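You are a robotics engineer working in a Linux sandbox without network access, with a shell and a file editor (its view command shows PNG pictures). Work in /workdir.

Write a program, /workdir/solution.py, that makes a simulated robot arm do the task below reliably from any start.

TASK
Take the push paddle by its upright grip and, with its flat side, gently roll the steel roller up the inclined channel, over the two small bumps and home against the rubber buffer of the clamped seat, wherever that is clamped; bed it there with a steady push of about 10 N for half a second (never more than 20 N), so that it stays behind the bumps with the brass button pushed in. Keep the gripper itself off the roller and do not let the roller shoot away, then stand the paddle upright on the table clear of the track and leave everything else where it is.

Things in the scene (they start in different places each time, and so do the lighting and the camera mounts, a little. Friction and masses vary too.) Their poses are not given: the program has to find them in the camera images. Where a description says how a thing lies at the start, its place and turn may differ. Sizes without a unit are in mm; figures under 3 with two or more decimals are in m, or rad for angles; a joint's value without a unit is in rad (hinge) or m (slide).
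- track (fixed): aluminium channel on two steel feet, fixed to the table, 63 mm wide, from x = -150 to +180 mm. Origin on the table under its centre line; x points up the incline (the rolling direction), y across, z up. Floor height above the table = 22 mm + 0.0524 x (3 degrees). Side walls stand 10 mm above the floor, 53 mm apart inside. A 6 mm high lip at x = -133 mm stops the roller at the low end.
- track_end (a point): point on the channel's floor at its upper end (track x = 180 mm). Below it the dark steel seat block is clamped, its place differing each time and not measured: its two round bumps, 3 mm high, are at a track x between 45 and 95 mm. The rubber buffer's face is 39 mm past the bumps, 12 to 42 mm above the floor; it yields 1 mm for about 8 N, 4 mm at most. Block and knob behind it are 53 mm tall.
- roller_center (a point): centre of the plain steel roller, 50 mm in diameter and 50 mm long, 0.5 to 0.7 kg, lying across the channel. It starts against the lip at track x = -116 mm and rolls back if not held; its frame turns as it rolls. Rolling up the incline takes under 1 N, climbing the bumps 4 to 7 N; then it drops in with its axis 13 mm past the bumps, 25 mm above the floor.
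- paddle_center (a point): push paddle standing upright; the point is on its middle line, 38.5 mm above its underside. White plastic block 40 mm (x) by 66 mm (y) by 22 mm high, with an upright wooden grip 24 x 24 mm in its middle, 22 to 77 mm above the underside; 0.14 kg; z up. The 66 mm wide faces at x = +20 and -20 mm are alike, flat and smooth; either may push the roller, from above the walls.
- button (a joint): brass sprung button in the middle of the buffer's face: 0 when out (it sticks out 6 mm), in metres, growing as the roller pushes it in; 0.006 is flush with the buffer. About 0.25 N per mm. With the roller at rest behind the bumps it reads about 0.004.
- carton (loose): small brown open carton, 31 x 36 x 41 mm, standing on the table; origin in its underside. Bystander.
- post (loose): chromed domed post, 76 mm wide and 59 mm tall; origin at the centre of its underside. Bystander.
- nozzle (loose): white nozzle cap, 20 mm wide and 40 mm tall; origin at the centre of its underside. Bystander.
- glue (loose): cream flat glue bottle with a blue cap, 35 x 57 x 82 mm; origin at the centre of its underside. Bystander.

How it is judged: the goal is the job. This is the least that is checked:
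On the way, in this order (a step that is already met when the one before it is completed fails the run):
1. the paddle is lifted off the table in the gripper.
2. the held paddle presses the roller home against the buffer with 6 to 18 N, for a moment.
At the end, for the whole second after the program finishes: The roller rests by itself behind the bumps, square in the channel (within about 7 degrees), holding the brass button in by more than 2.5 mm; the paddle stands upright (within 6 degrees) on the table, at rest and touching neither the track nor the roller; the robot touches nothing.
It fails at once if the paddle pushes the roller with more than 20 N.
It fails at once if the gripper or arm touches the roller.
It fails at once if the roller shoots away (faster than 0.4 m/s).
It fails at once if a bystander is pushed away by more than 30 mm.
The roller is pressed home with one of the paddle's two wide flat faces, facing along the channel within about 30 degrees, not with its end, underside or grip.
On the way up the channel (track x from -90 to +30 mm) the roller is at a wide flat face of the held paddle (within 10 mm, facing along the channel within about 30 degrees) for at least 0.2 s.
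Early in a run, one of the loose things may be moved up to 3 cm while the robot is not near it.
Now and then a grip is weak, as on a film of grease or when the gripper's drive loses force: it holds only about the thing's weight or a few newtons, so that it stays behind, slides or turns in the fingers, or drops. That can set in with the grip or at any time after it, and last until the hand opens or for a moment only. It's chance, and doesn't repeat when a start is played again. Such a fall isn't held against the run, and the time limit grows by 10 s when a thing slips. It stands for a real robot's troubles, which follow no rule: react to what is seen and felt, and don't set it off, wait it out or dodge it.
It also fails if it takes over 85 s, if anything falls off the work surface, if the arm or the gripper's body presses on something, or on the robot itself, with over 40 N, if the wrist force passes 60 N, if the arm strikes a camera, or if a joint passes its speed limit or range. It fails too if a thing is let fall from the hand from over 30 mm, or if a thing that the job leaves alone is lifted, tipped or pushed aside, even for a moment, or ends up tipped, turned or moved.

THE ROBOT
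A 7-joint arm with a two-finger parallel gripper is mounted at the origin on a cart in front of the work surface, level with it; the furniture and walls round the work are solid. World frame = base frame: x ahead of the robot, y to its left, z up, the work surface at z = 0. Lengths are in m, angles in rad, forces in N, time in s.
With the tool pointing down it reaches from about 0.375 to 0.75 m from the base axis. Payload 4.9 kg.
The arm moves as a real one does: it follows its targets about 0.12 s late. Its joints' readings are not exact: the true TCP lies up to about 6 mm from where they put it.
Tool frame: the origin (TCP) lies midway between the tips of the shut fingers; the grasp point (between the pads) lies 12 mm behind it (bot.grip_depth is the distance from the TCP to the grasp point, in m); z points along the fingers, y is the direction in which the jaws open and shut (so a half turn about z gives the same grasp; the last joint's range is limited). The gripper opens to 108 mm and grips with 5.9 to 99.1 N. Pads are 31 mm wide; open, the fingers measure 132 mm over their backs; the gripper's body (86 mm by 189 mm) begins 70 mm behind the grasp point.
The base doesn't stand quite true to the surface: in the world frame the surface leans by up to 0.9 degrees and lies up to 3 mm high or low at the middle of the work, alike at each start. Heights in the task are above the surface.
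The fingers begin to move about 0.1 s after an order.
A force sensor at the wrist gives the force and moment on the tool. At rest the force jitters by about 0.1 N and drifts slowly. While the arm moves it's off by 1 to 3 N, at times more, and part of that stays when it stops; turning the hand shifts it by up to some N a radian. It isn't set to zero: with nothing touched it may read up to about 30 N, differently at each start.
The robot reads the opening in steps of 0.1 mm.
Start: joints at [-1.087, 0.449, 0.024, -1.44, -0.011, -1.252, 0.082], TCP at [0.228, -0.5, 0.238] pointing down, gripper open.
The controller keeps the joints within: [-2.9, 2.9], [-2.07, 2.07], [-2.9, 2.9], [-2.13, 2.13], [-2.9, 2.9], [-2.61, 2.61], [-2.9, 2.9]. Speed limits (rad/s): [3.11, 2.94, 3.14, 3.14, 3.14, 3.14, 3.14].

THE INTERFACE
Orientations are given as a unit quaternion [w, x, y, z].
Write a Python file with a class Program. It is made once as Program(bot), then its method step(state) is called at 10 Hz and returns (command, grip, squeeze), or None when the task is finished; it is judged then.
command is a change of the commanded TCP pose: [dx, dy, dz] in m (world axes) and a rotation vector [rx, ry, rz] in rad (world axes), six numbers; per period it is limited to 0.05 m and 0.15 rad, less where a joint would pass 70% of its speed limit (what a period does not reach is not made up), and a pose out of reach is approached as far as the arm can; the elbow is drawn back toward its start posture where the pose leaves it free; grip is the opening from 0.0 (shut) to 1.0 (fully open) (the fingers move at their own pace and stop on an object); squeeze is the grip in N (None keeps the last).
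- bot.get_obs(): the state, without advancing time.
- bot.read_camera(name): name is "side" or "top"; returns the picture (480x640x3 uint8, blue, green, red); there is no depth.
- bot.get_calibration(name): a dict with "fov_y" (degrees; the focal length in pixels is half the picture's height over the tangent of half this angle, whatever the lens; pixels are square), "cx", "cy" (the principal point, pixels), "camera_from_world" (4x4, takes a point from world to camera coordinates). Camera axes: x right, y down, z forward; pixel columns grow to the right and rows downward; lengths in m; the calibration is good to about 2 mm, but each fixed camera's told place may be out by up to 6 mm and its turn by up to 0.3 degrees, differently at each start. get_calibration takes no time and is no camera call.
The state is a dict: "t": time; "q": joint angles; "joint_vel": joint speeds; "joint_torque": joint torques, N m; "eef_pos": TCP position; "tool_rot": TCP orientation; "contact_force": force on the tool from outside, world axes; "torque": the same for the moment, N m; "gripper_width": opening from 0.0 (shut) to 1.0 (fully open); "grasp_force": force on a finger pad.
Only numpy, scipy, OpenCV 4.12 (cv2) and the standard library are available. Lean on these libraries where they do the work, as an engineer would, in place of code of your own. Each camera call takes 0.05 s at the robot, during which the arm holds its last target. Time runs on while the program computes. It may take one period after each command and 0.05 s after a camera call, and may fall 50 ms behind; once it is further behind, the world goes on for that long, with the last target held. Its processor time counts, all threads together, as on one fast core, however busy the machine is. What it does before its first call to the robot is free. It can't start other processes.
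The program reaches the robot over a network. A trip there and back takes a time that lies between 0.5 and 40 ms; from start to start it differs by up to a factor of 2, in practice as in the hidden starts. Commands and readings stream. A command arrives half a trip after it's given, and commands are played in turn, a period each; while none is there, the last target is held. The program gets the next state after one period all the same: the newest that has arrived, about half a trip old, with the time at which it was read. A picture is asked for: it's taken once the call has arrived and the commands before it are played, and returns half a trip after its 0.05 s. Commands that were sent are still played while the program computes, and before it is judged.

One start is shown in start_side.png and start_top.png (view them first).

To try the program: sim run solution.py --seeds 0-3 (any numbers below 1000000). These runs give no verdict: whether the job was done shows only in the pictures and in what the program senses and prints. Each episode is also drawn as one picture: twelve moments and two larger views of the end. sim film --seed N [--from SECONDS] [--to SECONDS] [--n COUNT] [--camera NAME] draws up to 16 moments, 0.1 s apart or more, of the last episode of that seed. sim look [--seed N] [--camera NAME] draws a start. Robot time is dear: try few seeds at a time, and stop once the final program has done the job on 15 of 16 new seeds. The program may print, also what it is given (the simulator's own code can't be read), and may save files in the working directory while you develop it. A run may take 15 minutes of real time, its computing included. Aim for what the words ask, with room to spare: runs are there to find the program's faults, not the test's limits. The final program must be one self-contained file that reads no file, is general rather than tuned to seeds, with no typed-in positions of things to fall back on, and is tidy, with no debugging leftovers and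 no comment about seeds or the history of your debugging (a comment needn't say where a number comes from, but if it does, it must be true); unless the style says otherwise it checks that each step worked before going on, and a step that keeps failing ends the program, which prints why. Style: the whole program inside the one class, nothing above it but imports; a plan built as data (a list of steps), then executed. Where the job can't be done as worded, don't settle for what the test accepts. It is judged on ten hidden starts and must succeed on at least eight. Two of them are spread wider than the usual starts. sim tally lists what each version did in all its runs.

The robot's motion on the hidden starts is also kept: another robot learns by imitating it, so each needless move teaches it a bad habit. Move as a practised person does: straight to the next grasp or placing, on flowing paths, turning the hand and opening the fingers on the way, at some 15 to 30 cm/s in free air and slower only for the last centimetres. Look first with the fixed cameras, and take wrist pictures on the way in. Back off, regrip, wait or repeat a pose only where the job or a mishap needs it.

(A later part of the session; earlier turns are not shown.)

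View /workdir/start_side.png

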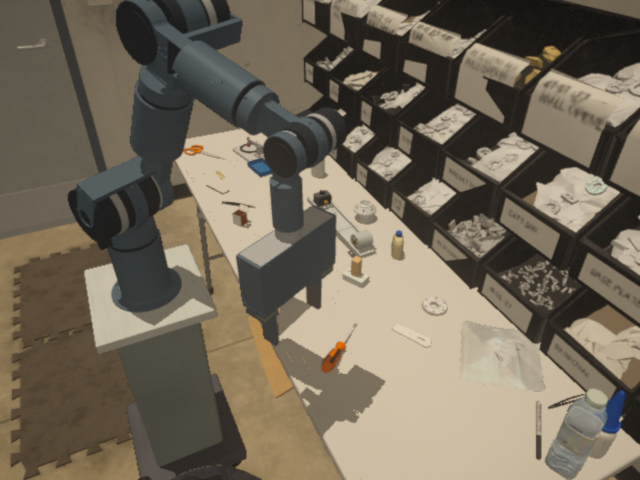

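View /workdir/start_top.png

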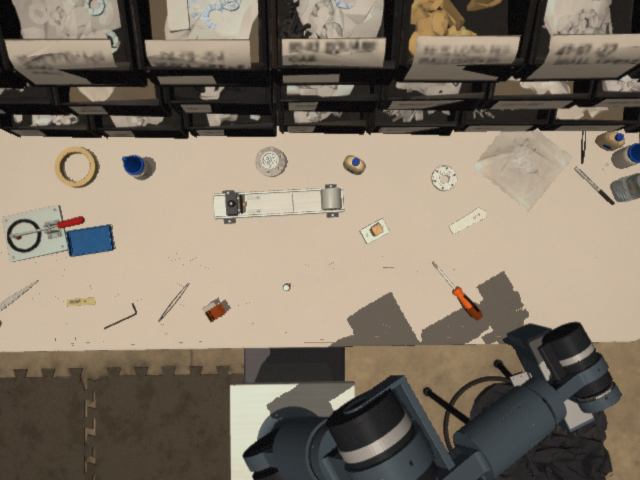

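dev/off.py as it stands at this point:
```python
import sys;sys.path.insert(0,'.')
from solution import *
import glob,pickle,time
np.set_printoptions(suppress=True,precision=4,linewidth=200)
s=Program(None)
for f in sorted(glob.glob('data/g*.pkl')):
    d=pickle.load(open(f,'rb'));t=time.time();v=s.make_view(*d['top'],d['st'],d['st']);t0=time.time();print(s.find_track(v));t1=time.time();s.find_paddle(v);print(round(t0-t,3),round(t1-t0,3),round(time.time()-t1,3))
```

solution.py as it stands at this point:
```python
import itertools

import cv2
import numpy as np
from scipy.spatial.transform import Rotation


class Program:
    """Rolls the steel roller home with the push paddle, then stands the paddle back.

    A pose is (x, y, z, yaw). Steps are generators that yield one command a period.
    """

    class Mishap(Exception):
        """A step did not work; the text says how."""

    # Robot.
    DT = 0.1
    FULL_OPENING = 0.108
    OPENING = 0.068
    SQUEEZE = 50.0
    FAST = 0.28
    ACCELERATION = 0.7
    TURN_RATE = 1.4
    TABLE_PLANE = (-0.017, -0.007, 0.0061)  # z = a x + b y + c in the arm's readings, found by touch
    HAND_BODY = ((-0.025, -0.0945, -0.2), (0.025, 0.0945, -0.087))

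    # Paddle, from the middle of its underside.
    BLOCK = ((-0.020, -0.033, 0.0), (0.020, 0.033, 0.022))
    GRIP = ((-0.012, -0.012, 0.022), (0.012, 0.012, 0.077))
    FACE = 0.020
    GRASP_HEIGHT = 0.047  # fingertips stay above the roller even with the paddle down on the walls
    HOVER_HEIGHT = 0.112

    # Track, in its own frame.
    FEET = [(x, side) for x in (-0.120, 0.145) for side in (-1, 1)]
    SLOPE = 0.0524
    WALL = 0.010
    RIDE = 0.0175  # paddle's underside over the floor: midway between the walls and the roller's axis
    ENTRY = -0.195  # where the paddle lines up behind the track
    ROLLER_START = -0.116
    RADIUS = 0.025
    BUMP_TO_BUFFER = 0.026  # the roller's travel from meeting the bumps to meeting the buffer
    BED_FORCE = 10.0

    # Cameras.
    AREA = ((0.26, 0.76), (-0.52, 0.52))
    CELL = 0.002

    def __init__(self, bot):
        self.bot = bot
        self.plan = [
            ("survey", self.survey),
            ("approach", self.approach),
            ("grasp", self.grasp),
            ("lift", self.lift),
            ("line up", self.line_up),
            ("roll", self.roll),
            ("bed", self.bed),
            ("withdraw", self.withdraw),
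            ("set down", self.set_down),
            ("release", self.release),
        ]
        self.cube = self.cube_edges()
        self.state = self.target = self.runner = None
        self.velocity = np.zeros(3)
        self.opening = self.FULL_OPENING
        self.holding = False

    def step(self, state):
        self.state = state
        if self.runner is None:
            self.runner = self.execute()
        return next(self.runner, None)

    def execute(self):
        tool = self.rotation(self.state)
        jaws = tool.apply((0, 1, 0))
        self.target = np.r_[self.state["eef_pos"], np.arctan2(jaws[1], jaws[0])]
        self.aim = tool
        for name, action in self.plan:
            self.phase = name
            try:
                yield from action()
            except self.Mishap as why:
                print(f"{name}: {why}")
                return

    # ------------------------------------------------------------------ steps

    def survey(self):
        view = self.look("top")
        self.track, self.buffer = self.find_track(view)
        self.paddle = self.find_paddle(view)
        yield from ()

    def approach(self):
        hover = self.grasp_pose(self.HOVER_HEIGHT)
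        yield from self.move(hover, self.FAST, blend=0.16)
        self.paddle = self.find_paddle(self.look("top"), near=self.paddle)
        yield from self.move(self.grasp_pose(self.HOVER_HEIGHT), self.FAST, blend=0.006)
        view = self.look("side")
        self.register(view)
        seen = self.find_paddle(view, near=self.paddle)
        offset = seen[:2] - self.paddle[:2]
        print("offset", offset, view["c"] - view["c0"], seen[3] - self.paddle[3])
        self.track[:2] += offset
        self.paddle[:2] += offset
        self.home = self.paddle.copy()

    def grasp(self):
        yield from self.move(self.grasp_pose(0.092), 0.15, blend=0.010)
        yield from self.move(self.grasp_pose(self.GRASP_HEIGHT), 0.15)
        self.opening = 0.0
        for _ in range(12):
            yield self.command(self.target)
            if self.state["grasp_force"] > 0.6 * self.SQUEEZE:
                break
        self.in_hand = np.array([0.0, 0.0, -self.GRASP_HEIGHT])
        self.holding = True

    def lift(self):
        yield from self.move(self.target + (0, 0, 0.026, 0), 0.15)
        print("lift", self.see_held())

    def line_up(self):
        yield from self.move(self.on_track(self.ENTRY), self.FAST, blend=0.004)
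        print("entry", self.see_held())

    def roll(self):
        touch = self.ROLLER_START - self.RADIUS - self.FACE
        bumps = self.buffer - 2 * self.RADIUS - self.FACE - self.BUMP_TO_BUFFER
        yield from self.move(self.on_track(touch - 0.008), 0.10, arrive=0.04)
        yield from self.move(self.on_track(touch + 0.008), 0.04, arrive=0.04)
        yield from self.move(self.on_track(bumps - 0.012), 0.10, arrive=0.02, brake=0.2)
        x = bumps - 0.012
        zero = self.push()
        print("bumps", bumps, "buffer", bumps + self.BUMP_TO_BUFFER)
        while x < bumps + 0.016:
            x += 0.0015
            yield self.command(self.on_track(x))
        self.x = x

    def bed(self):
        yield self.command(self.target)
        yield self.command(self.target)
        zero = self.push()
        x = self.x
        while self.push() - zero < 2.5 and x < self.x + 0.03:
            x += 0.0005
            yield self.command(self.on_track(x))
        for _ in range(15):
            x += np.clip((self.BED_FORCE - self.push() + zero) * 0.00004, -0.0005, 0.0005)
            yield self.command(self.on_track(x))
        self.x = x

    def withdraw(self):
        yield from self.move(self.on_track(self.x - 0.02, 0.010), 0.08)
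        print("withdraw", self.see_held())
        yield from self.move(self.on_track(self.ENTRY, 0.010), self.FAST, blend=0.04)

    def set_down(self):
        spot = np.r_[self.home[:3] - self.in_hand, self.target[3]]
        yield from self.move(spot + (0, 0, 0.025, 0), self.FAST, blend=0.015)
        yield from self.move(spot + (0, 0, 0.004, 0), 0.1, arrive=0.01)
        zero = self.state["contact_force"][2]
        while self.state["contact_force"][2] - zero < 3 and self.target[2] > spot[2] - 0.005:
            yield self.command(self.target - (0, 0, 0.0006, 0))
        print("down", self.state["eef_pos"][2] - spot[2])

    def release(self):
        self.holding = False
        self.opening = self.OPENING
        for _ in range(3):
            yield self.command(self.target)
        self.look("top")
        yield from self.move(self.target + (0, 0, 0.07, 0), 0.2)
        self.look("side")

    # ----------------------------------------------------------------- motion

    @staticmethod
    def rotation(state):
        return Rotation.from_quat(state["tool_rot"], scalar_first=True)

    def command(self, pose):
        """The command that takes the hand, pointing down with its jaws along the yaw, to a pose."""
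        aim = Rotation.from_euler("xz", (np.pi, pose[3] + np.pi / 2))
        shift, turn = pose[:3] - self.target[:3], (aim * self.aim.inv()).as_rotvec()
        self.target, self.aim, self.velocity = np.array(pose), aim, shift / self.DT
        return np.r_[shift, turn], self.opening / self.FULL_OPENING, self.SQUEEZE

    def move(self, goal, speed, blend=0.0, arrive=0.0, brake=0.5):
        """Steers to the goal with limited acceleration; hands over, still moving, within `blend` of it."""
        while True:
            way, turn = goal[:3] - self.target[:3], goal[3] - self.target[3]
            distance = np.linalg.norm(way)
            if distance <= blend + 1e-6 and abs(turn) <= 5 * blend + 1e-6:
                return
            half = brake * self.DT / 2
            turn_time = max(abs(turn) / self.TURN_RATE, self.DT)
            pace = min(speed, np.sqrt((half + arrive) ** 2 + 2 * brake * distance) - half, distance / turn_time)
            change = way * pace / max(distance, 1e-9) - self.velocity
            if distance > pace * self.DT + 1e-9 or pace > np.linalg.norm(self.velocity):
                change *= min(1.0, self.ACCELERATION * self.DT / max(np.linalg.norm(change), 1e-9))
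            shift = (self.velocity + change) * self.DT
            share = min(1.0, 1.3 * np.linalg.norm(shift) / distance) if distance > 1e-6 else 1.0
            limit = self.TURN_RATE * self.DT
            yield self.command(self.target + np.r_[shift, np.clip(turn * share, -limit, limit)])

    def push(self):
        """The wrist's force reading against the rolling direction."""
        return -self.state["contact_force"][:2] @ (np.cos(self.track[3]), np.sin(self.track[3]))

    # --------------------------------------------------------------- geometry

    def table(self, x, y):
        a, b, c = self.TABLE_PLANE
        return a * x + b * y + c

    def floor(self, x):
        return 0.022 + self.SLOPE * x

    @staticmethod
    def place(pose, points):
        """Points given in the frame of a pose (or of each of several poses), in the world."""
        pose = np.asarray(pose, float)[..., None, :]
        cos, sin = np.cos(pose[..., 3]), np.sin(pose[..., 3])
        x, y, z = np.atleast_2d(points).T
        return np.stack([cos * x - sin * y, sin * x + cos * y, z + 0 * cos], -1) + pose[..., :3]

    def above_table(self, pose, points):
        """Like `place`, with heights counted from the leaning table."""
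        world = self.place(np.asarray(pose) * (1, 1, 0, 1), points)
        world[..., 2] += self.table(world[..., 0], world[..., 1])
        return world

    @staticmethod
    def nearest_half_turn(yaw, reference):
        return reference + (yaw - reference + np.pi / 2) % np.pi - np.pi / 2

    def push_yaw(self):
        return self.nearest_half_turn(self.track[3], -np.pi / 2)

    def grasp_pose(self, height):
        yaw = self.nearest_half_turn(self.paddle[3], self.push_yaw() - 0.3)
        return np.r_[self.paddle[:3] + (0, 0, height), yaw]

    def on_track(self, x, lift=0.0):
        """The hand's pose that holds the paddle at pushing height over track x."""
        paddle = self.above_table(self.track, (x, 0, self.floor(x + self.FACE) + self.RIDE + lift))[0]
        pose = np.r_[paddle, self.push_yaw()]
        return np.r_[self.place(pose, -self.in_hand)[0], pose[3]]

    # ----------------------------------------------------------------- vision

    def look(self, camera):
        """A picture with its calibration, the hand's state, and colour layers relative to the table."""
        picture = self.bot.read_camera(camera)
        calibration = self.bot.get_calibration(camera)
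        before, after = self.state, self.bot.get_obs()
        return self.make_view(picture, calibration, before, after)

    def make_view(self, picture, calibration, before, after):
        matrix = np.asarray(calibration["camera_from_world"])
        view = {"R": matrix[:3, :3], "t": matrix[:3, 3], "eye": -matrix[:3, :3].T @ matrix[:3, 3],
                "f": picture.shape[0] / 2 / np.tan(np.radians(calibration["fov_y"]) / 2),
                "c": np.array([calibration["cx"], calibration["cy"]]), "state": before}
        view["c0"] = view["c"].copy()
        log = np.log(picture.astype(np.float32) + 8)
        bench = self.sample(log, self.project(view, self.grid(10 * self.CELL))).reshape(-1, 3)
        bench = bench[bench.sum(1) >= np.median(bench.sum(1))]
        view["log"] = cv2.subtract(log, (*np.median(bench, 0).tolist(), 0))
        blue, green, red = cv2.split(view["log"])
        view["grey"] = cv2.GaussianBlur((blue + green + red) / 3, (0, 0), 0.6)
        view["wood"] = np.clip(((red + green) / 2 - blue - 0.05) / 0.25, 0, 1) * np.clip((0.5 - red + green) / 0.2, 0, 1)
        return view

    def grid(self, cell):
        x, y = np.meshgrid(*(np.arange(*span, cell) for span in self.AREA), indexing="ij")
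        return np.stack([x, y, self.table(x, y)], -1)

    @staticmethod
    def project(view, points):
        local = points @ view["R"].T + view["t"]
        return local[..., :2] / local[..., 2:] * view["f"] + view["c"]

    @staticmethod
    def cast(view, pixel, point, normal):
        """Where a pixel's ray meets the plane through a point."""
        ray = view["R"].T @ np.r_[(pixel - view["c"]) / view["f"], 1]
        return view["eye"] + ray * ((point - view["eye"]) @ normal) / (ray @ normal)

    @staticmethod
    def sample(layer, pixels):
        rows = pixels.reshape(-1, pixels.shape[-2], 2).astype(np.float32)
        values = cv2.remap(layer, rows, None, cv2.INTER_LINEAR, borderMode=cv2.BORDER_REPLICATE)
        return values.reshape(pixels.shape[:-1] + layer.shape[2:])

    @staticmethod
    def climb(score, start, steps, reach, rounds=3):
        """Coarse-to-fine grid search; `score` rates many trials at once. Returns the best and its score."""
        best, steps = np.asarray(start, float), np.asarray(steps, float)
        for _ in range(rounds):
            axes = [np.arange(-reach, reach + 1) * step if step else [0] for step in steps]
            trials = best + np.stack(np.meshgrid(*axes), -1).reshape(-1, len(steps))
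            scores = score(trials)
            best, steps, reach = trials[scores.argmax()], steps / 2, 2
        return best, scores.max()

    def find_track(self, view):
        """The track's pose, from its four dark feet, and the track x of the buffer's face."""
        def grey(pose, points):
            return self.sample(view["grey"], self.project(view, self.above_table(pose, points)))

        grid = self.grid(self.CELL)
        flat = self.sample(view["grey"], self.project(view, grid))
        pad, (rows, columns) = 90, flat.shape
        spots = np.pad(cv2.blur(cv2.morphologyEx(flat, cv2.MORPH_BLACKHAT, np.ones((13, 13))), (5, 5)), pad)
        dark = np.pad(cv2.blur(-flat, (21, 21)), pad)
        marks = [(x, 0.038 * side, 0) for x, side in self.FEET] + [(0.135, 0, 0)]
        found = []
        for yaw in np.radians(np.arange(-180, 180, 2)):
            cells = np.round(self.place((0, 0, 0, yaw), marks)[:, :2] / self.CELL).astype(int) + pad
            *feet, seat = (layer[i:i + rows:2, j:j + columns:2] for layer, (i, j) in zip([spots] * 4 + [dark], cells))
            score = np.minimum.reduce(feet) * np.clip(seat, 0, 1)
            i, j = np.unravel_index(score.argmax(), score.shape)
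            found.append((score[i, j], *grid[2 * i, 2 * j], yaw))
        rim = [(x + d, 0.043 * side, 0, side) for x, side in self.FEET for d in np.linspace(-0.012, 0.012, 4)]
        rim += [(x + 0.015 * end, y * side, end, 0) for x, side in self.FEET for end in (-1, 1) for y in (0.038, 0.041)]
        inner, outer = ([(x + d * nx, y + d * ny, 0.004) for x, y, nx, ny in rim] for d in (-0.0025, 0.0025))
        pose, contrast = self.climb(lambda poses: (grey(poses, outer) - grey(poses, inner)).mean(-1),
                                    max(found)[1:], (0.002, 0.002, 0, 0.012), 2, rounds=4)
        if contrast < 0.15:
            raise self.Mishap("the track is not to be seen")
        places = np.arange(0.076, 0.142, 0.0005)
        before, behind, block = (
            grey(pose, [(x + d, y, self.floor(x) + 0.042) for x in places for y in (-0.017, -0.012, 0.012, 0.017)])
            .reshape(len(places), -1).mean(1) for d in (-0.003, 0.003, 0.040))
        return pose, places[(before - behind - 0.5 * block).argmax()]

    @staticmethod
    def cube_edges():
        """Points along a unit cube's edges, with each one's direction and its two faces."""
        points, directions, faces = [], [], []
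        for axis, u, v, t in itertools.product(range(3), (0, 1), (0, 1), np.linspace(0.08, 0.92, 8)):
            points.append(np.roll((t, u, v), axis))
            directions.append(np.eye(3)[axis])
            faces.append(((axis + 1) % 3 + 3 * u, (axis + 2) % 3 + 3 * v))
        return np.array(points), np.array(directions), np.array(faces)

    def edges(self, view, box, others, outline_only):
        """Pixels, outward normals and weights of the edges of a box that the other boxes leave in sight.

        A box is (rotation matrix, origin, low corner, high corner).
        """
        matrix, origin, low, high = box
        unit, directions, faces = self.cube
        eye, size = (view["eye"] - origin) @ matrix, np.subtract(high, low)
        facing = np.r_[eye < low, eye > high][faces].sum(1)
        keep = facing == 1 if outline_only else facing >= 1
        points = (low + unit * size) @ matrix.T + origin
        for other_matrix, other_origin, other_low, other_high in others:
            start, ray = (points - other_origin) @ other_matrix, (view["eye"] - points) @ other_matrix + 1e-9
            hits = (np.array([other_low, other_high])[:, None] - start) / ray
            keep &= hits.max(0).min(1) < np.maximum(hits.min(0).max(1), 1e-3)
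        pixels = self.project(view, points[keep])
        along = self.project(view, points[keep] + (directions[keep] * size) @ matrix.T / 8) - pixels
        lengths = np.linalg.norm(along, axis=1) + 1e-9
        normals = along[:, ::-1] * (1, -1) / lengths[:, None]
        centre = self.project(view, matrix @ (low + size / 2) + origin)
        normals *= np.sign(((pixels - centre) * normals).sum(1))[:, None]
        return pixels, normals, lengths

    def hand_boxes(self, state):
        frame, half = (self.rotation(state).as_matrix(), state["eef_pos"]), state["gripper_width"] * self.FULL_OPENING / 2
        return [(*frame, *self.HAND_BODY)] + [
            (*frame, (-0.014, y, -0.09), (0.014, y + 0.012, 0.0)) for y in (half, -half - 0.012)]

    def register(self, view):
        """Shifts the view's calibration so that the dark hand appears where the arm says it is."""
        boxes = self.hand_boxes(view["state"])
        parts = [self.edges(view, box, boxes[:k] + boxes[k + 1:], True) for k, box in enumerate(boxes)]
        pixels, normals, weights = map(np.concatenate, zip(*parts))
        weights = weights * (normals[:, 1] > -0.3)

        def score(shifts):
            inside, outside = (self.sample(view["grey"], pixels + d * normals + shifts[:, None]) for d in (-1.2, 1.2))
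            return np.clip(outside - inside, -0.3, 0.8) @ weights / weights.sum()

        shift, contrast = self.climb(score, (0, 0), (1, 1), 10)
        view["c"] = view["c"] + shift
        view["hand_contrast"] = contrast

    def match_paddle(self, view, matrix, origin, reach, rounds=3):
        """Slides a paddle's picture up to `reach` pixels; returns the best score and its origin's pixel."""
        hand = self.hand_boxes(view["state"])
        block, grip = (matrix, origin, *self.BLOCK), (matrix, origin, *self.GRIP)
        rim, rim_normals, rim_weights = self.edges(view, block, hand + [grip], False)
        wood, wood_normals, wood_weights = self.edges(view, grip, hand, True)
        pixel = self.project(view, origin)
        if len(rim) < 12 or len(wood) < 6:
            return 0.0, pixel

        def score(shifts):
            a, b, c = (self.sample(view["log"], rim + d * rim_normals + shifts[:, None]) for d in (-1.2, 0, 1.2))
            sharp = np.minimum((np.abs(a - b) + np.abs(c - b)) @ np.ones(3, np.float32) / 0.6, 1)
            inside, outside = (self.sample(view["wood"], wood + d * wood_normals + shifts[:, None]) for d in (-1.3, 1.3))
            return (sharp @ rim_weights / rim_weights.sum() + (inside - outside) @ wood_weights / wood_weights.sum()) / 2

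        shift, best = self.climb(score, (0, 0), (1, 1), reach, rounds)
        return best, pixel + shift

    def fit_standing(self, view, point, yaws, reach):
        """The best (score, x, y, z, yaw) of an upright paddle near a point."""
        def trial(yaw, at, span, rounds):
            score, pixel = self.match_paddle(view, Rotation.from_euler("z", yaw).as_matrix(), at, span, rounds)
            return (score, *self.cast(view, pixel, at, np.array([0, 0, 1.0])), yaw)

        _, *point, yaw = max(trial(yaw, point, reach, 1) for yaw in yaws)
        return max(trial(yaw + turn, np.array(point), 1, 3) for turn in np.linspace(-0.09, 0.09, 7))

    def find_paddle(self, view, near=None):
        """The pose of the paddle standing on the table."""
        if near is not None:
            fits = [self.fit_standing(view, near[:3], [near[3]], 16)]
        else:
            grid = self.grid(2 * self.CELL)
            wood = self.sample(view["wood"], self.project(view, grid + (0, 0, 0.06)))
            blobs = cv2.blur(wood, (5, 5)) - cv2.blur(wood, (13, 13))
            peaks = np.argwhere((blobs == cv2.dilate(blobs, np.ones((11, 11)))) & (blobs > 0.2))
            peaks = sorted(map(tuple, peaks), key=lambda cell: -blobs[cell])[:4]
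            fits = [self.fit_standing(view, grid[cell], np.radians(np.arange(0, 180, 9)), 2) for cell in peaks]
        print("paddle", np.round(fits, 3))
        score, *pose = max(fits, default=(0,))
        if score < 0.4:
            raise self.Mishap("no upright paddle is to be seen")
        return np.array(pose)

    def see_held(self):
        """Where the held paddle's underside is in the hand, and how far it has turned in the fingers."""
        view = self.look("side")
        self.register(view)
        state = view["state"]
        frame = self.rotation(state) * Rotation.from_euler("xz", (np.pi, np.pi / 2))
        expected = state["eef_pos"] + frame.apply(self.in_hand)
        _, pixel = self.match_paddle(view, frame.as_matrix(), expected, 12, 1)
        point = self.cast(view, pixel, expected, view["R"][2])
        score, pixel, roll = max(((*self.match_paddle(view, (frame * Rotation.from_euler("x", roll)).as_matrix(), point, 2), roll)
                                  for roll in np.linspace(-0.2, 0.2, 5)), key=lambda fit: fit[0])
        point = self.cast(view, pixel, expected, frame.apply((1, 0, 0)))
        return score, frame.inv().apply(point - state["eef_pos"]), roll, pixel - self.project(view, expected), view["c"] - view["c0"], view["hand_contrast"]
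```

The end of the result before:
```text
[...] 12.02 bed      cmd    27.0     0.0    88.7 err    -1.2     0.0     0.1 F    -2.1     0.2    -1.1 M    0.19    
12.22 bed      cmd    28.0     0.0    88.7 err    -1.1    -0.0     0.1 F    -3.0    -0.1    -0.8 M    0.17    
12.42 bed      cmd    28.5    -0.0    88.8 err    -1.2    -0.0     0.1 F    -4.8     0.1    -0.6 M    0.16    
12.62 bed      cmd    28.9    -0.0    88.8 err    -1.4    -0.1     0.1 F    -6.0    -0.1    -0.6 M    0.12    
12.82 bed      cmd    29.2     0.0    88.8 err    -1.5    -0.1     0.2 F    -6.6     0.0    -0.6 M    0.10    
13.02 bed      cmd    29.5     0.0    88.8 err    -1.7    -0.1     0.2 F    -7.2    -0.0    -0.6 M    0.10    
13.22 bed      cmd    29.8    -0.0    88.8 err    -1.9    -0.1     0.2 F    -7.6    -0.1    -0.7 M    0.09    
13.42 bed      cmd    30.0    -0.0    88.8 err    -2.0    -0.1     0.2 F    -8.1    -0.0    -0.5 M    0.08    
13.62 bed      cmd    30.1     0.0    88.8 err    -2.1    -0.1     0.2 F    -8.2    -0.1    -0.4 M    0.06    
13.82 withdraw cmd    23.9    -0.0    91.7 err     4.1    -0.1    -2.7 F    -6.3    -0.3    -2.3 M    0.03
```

```bash
cd /workdir; sim look --seed 100 --camera top; python3 -c "
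import cv2,glob
for f in glob.glob('pics/look*'):print(f,cv2.imread(f).shape)"; mkdir -p looks; time (for i in $(seq 100 169); do p=$(sim look --seed $i --camera top | sed 's/.*: //'); mv $p looks/$i.png; done); ls looks | wc -l
```

```text
picture: /workdir/pics/look_2.png
pics/look_1.png (480, 640, 3)
pics/look_2.png (480, 640, 3)
70

real	3m25.125s
user	0m2.311s
sys	0m0.648s
```

```bash
cd /workdir; cat > dev/dist.py <<'E'
import sys;sys.path.insert(0,'.')
from solution import *
import glob,pickle,io,contextlib
np.set_printoptions(suppress=True,precision=3,linewidth=200)
s=Program(None);d=pickle.load(open('data/g003.pkl','rb'));R=[];A=[]
for f in sorted(glob.glob('looks/*.png')):
    im=cv2.imread(f);v=s.make_view(im,d['top'][1],d['st'],d['st'])
    try:
      with contextlib.redirect_stdout(io.StringIO()): T,b=s.find_track(v);P=s.find_paddle(v)
    except Exception as e: print(f,e);continue
    sc=s.fit_standing(v,P[:3],[P[3]],1)[0]
    c,n=np.cos(T[3]),np.sin(T[3]);loc=lambda p:np.array([[c,n],[-n,c]])@(p[:2]-T[:2])
    bl=cv2.blur(v['log'][...,0]-v['log'][...,2],(3,3));m=np.zeros_like(bl);m[135:215,290:440]=1;i,j=np.unravel_index((bl*m).argmax(),bl.shape)
    G=s.cast(v,np.array([j,i]),np.array([0,0,.08]),np.array([0,0,1.]))
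    R.append(np.r_[int(f[6:9]),T[[0,1,3]],b,P[:2],sc,loc(P),loc(G)])
    for p in [s.above_table(T,(b,0,.06)),s.above_table(T,(-.15,0,.02)),s.place(P,(0,.033,.022)),s.place(P,(0,-.033,.022))]: cv2.circle(im,s.project(v,p[0]).round().astype(int),2,(0,0,255),-1)
    A.append(im[130:320,150:460])
R=np.array(R);print(R.min(0),R.max(0),sep='\n');print(R[np.argsort(np.hypot(R[:,10]+.195,R[:,11]))[:8]]);print(R[np.argsort(-R[:,8])[:8]])
A+=[A[0]*0]*(-len(A)%6)
cv2.imwrite('pics/A.png',np.vstack([np.hstack(A[i:i+6]) for i in range(0,len(A),6)]))
E
python3 dev/dist.py
```

View /workdir/pics/A.png

```text
looks/122.png the track is not to be seen
[100.      0.4    -0.104  -2.349   0.084   0.318  -0.354   0.615  -0.465  -0.164  -0.373  -0.317]
[169.      0.67    0.374   1.765   0.126   0.605  -0.165   0.874   0.544   0.348   0.459   0.45 ]
[[103.      0.622   0.013   1.7     0.114   0.541  -0.188   0.873  -0.188   0.106  -0.242  -0.023]
 [120.      0.609   0.061   1.624   0.126   0.517  -0.227   0.833  -0.282   0.108  -0.224  -0.054]
 [142.      0.607   0.044   1.727   0.099   0.363  -0.165   0.733  -0.168   0.274  -0.249  -0.029]
 [105.      0.597  -0.      1.588   0.113   0.488  -0.287   0.802  -0.284   0.113  -0.208  -0.064]
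 [127.      0.615   0.002   1.721   0.096   0.499  -0.344   0.795  -0.325   0.166  -0.217  -0.062]
 [123.      0.67   -0.082   1.717   0.11    0.403  -0.282   0.844  -0.158   0.293  -0.115  -0.022]
 [163.      0.577   0.012   1.713   0.11    0.457  -0.303   0.737  -0.294   0.164  -0.232  -0.077]
 [159.      0.567   0.031   1.63    0.085   0.389  -0.326   0.748  -0.346   0.199  -0.243  -0.073]]
[[124.      0.643   0.374  -2.349   0.125   0.509  -0.257   0.704   0.544   0.348   0.459   0.45 ]
 [149.      0.57   -0.087   1.626   0.115   0.369  -0.202   0.745  -0.103   0.208  -0.153  -0.098]
 [145.      0.508  -0.076   1.417   0.094   0.595  -0.209   0.812  -0.117  -0.107  -0.035  -0.177]
 [134.      0.588  -0.059   1.674   0.093   0.463  -0.212   0.625  -0.139   0.14   -0.133  -0.106]
 [113.      0.441  -0.044   1.572   0.084   0.605  -0.196   0.704  -0.152  -0.164  -0.161  -0.26 ]
 [148.      0.626  -0.066   1.621   0.113   0.423  -0.232   0.765  -0.156   0.212  -0.137  -0.096]
 [123.      0.67   -0.082   1.717   0.11    0.403  -0.282   0.844  -0.158   0.293  -0.115  -0.022]
 [168.      0.547  -0.001   1.651   0.087   0.409  -0.176   0.797  -0.163   0.152  -0.177  -0.094]]
```

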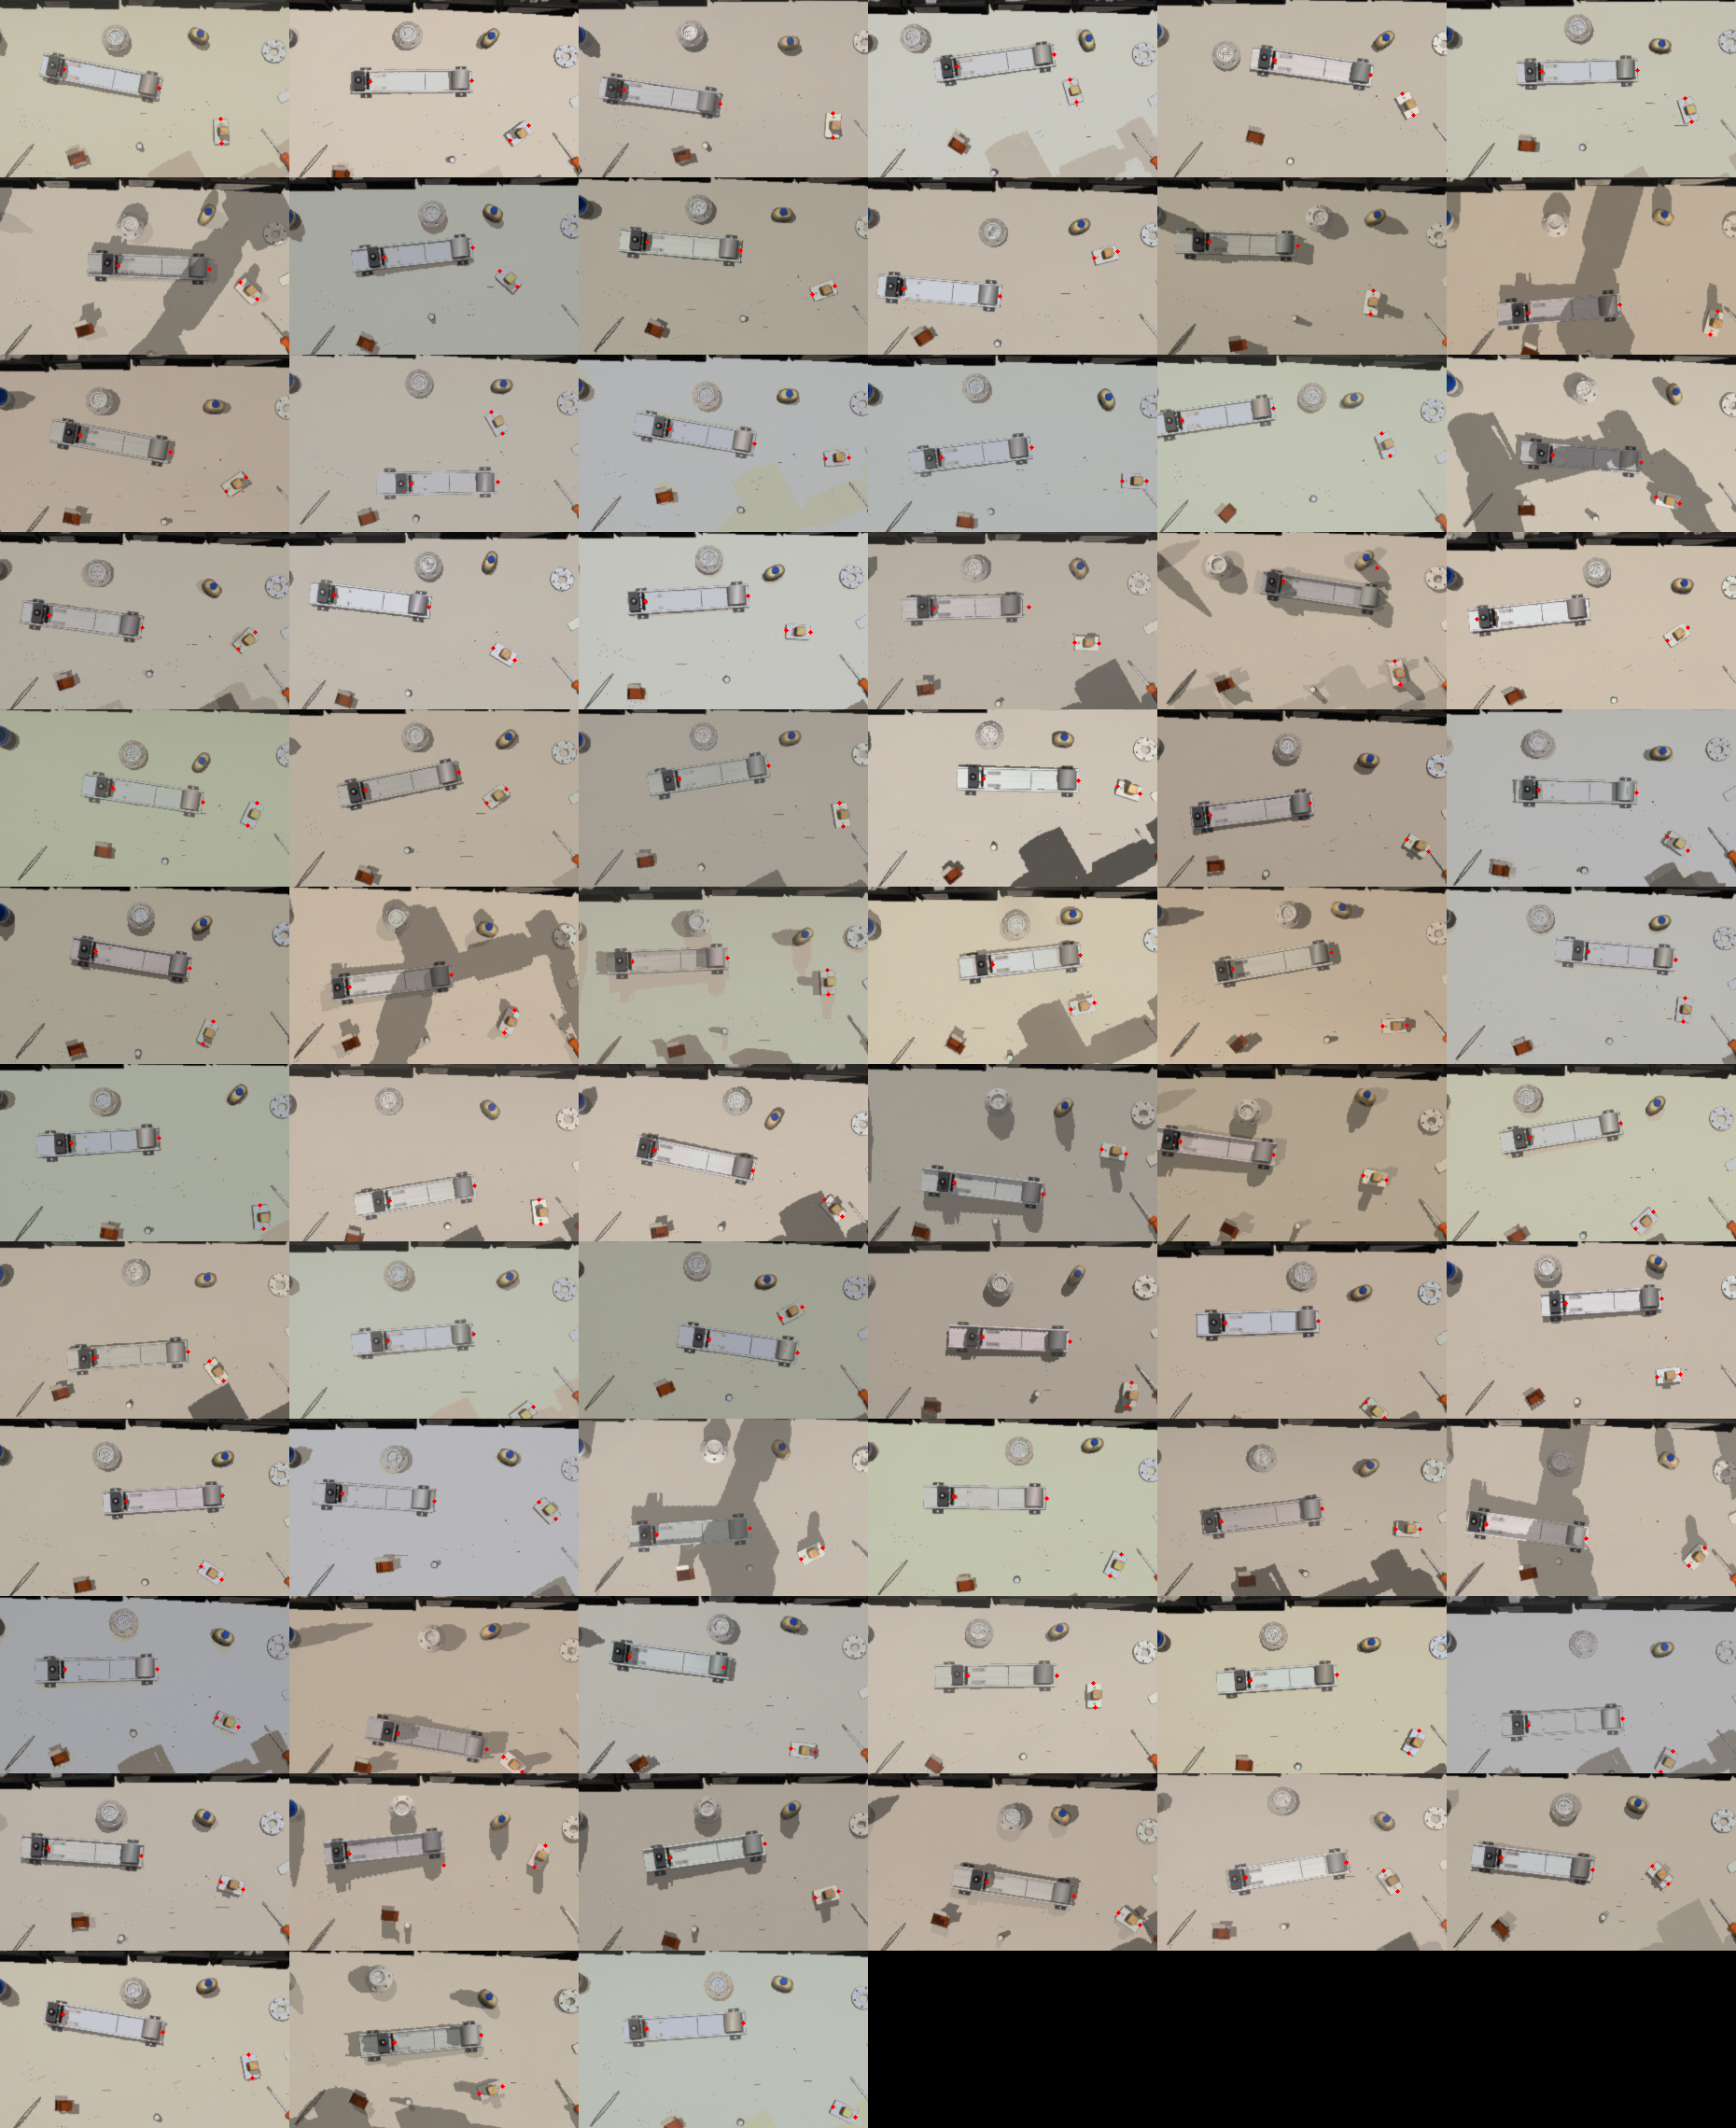

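```bash
cd /workdir; cat > dev/newtrack.txt <<'E'
    def guess_track(self, view):
        """Rough poses at which four dark feet, a dark seat and a grey roller lie as on the track."""
        grid = self.grid(self.CELL)
        flat = self.sample(view["grey"], self.project(view, grid))

        def darkness(surround, size, cap):
            depth = cv2.morphologyEx(flat, cv2.MORPH_BLACKHAT, np.ones((surround, surround)))
            return np.minimum(cv2.dilate(cv2.blur(depth, (size, size)), np.ones((3, 3))) / cap, 1)

        pad, (rows, columns) = 50, grid[::2, ::2].shape[:2]
        foot, seat, roller = (np.pad(darkness(*kind)[::2, ::2], pad) for kind in ((13, 5, 0.35), (37, 17, 0.8), (37, 21, 0.3)))
        layers = [foot] * 4 + [seat, roller, 0.5 - seat, 0.5 - seat]
        marks = [(x, 0.038 * side, 0) for x, side in self.FEET] + [(x, 0, 0) for x in (0.135, self.ROLLER_START, -0.05, 0.01)]
        found = []
        for yaw in np.radians(np.arange(-180, 180, 1.5)):
            cells = np.round(self.place((0, 0, 0, yaw), marks)[:, :2] / (2 * self.CELL)).astype(int) + pad
            score = sum(layer[i:i + rows, j:j + columns] for layer, (i, j) in zip(layers, cells))
            i, j = np.unravel_index(score.argmax(), score.shape)
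            found.append((score[i, j], *grid[2 * i, 2 * j], yaw))
        return [guess[1:] for guess in sorted(found, reverse=True)[:8]]

    def find_track(self, view):
        """The track's pose and the track x of the buffer's face."""
        def grey(poses, points):
            return self.sample(view["grey"], self.project(view, self.above_table(poses, points)))

        # Outlines that are darker inside, as (x, y, z, outward x, outward y): the feet and the roller.
        axis = self.floor(self.ROLLER_START) + self.RADIUS
        rim = [(x + d, 0.043 * side, 0.004, 0, side) for x, side in self.FEET for d in np.linspace(-0.012, 0.012, 4)]
        rim += [(x + 0.015 * end, y * side, 0.004, end, 0) for x, side in self.FEET for end in (-1, 1) for y in (0.038, 0.041)]
        rim += [(self.ROLLER_START + self.RADIUS * end, y, axis, end, 0) for end in (-1, 1) for y in np.linspace(-0.02, 0.02, 5)]
        inner, outer = ([(x + d * nx, y + d * ny, z) for x, y, z, nx, ny in rim] for d in (-0.0025, 0.0025))
        places = np.arange(0.078, 0.140, 0.001)
        front, rubber, block = ([(x + d, y, self.floor(x) + 0.042) for x in places for y in (-0.017, -0.012, 0.012, 0.017)]
                                for d in (-0.003, 0.003, 0.040))
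        fits = []
        for guess in self.guess_track(view):
            pose, contrast = self.climb(lambda poses: np.clip(grey(poses, outer) - grey(poses, inner), -0.2, 0.5).mean(-1),
                                        guess, (0.002, 0.002, 0, 0.012), 2, rounds=4)
            seat = (grey(pose, front) - grey(pose, rubber) - 0.5 * grey(pose, block)).reshape(len(places), -1).mean(1)
            fits.append((contrast * np.clip(seat.max(), 0, 1), places[seat.argmax()], *pose))
        score, buffer, *pose = max(fits)
        self.dbg = score
        if score < 0.1:
            raise self.Mishap("the track is not to be seen")
        return np.array(pose), buffer

    def find_obstacles(self, view):
        """Table points (x, y) covered by something coloured or finely patterned; shadows are neither."""
        blue, _, red = cv2.split(view["log"])
        lines = cv2.morphologyEx(view["grey"], cv2.MORPH_BLACKHAT, np.ones((5, 5))) > 0.04
        busy = (cv2.blur(lines.astype(np.float32), (11, 11)) > 0.22) | (cv2.blur(np.abs(red - blue), (3, 3)) > 0.3)
        grid = self.grid(2 * self.CELL)
        covered = self.sample(busy.astype(np.float32), self.project(view, grid + (0, 0, 0.03))) > 0.5
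        return grid[cv2.morphologyEx(covered.astype(np.uint8), cv2.MORPH_OPEN, np.ones((3, 3))) > 0]

E
python3 - <<'E'
s=open('solution.py').read();a=s.index('    def find_track');b=s.index('    @staticmethod\n    def cube_edges')
open('solution.py','w').write(s[:a]+open('dev/newtrack.txt').read()+s[b:])
t=open('dev/dist.py').read()
t=t.replace("    A.append(","    print(f[6:9],'%.2f'%s.dbg,end='; ');O=s.project(v,s.find_obstacles(v)+[0,0,.03]).round().astype(int);im[O[:,1].clip(0,479),O[:,0].clip(0,639)]=(0,255,0)\n    A.append(").replace("[:8]","[:0]")
open('dev/dist.py','w').write(t)
E
python3 dev/dist.py; python3 dev/off.py | grep -v '^ \|paddle'
```

View /workdir/pics/A.png

```text
100 0.27; 101 0.36; 102 0.35; 103 0.45; 104 0.38; 105 0.41; 106 0.40; 107 0.43; 108 0.37; 109 0.37; 110 0.41; 111 0.39; 112 0.42; 113 0.27; 114 0.33; 115 0.39; 116 0.31; 117 0.35; 118 0.42; 119 0.36; 120 0.30; 121 0.29; 122 0.23; 123 0.35; 124 0.44; 125 0.25; 126 0.34; 127 0.35; 128 0.42; 129 0.35; 130 0.36; 131 0.43; 132 0.32; 133 0.29; 134 0.40; 135 0.29; 136 0.33; 137 0.37; 138 0.36; 139 0.43; 140 0.39; 141 0.38; 142 0.29; 143 0.27; 144 0.23; 145 0.42; 146 0.23; 147 0.41; 148 0.43; 149 0.44; 150 0.42; 151 0.27; 152 0.40; 153 0.26; 154 0.40; 155 0.38; 156 0.31; 157 0.42; 158 0.30; 159 0.38; 160 0.37; 161 0.42; 162 0.36; 163 0.38; 164 0.34; 165 0.27; 166 0.45; 167 0.40; 168 0.32; 169 0.26; [100.      0.4    -0.104   1.355   0.084   0.318  -0.354   0.615  -0.465  -0.164  -0.406  -0.316]
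[169.      0.627   0.204   1.765   0.129   0.605  -0.165   0.874  -0.102   0.274  -0.035   0.013]
[]
[]
(array([ 0.5788, -0.0365, -0.0034,  1.3725]), np.float64(0.10900000000000003))
0.023 0.085 0.086
(array([ 0.5535,  0.074 , -0.0038,  1.7481]), np.float64(0.10700000000000003))
0.013 0.064 0.087
(array([ 0.5635,  0.0988, -0.0041,  1.404 ]), np.float64(0.09400000000000001))
0.012 0.08 0.119
(array([ 0.5075,  0.0598, -0.0029,  1.606 ]), np.float64(0.11500000000000003))
0.012 0.092 0.113
(array([ 0.5403,  0.1253, -0.0041,  1.3957]), np.float64(0.12200000000000004))
0.011 0.102 0.117
(array([ 0.525 ,  0.1333, -0.0037,  1.4819]), np.float64(0.081))
0.015 0.085 0.128
(array([ 0.619 ,  0.1378, -0.0053,  1.5543]), np.float64(0.09700000000000002))
0.013 0.085 0.12
(array([ 0.5808,  0.0525, -0.0042,  1.4616]), np.float64(0.11900000000000004))
0.014 0.087 0.114
(array([ 0.596 ,  0.1733, -0.0051,  1.683 ]), np.float64(0.085))
0.011 0.094 0.115
(array([ 0.534 , -0.0405, -0.0027, -1.4608]), np.float64(0.11000000000000003))
0.016 0.083 0.12
(array([ 0.4755,  0.0753, -0.0025,  1.4286]), np.float64(0.10100000000000002))
0.011 0.085 0.111
(array([ 0.5113,  0.1265, -0.0034,  1.3802]), np.float64(0.12600000000000006))
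0.009 0.064 0.107
```

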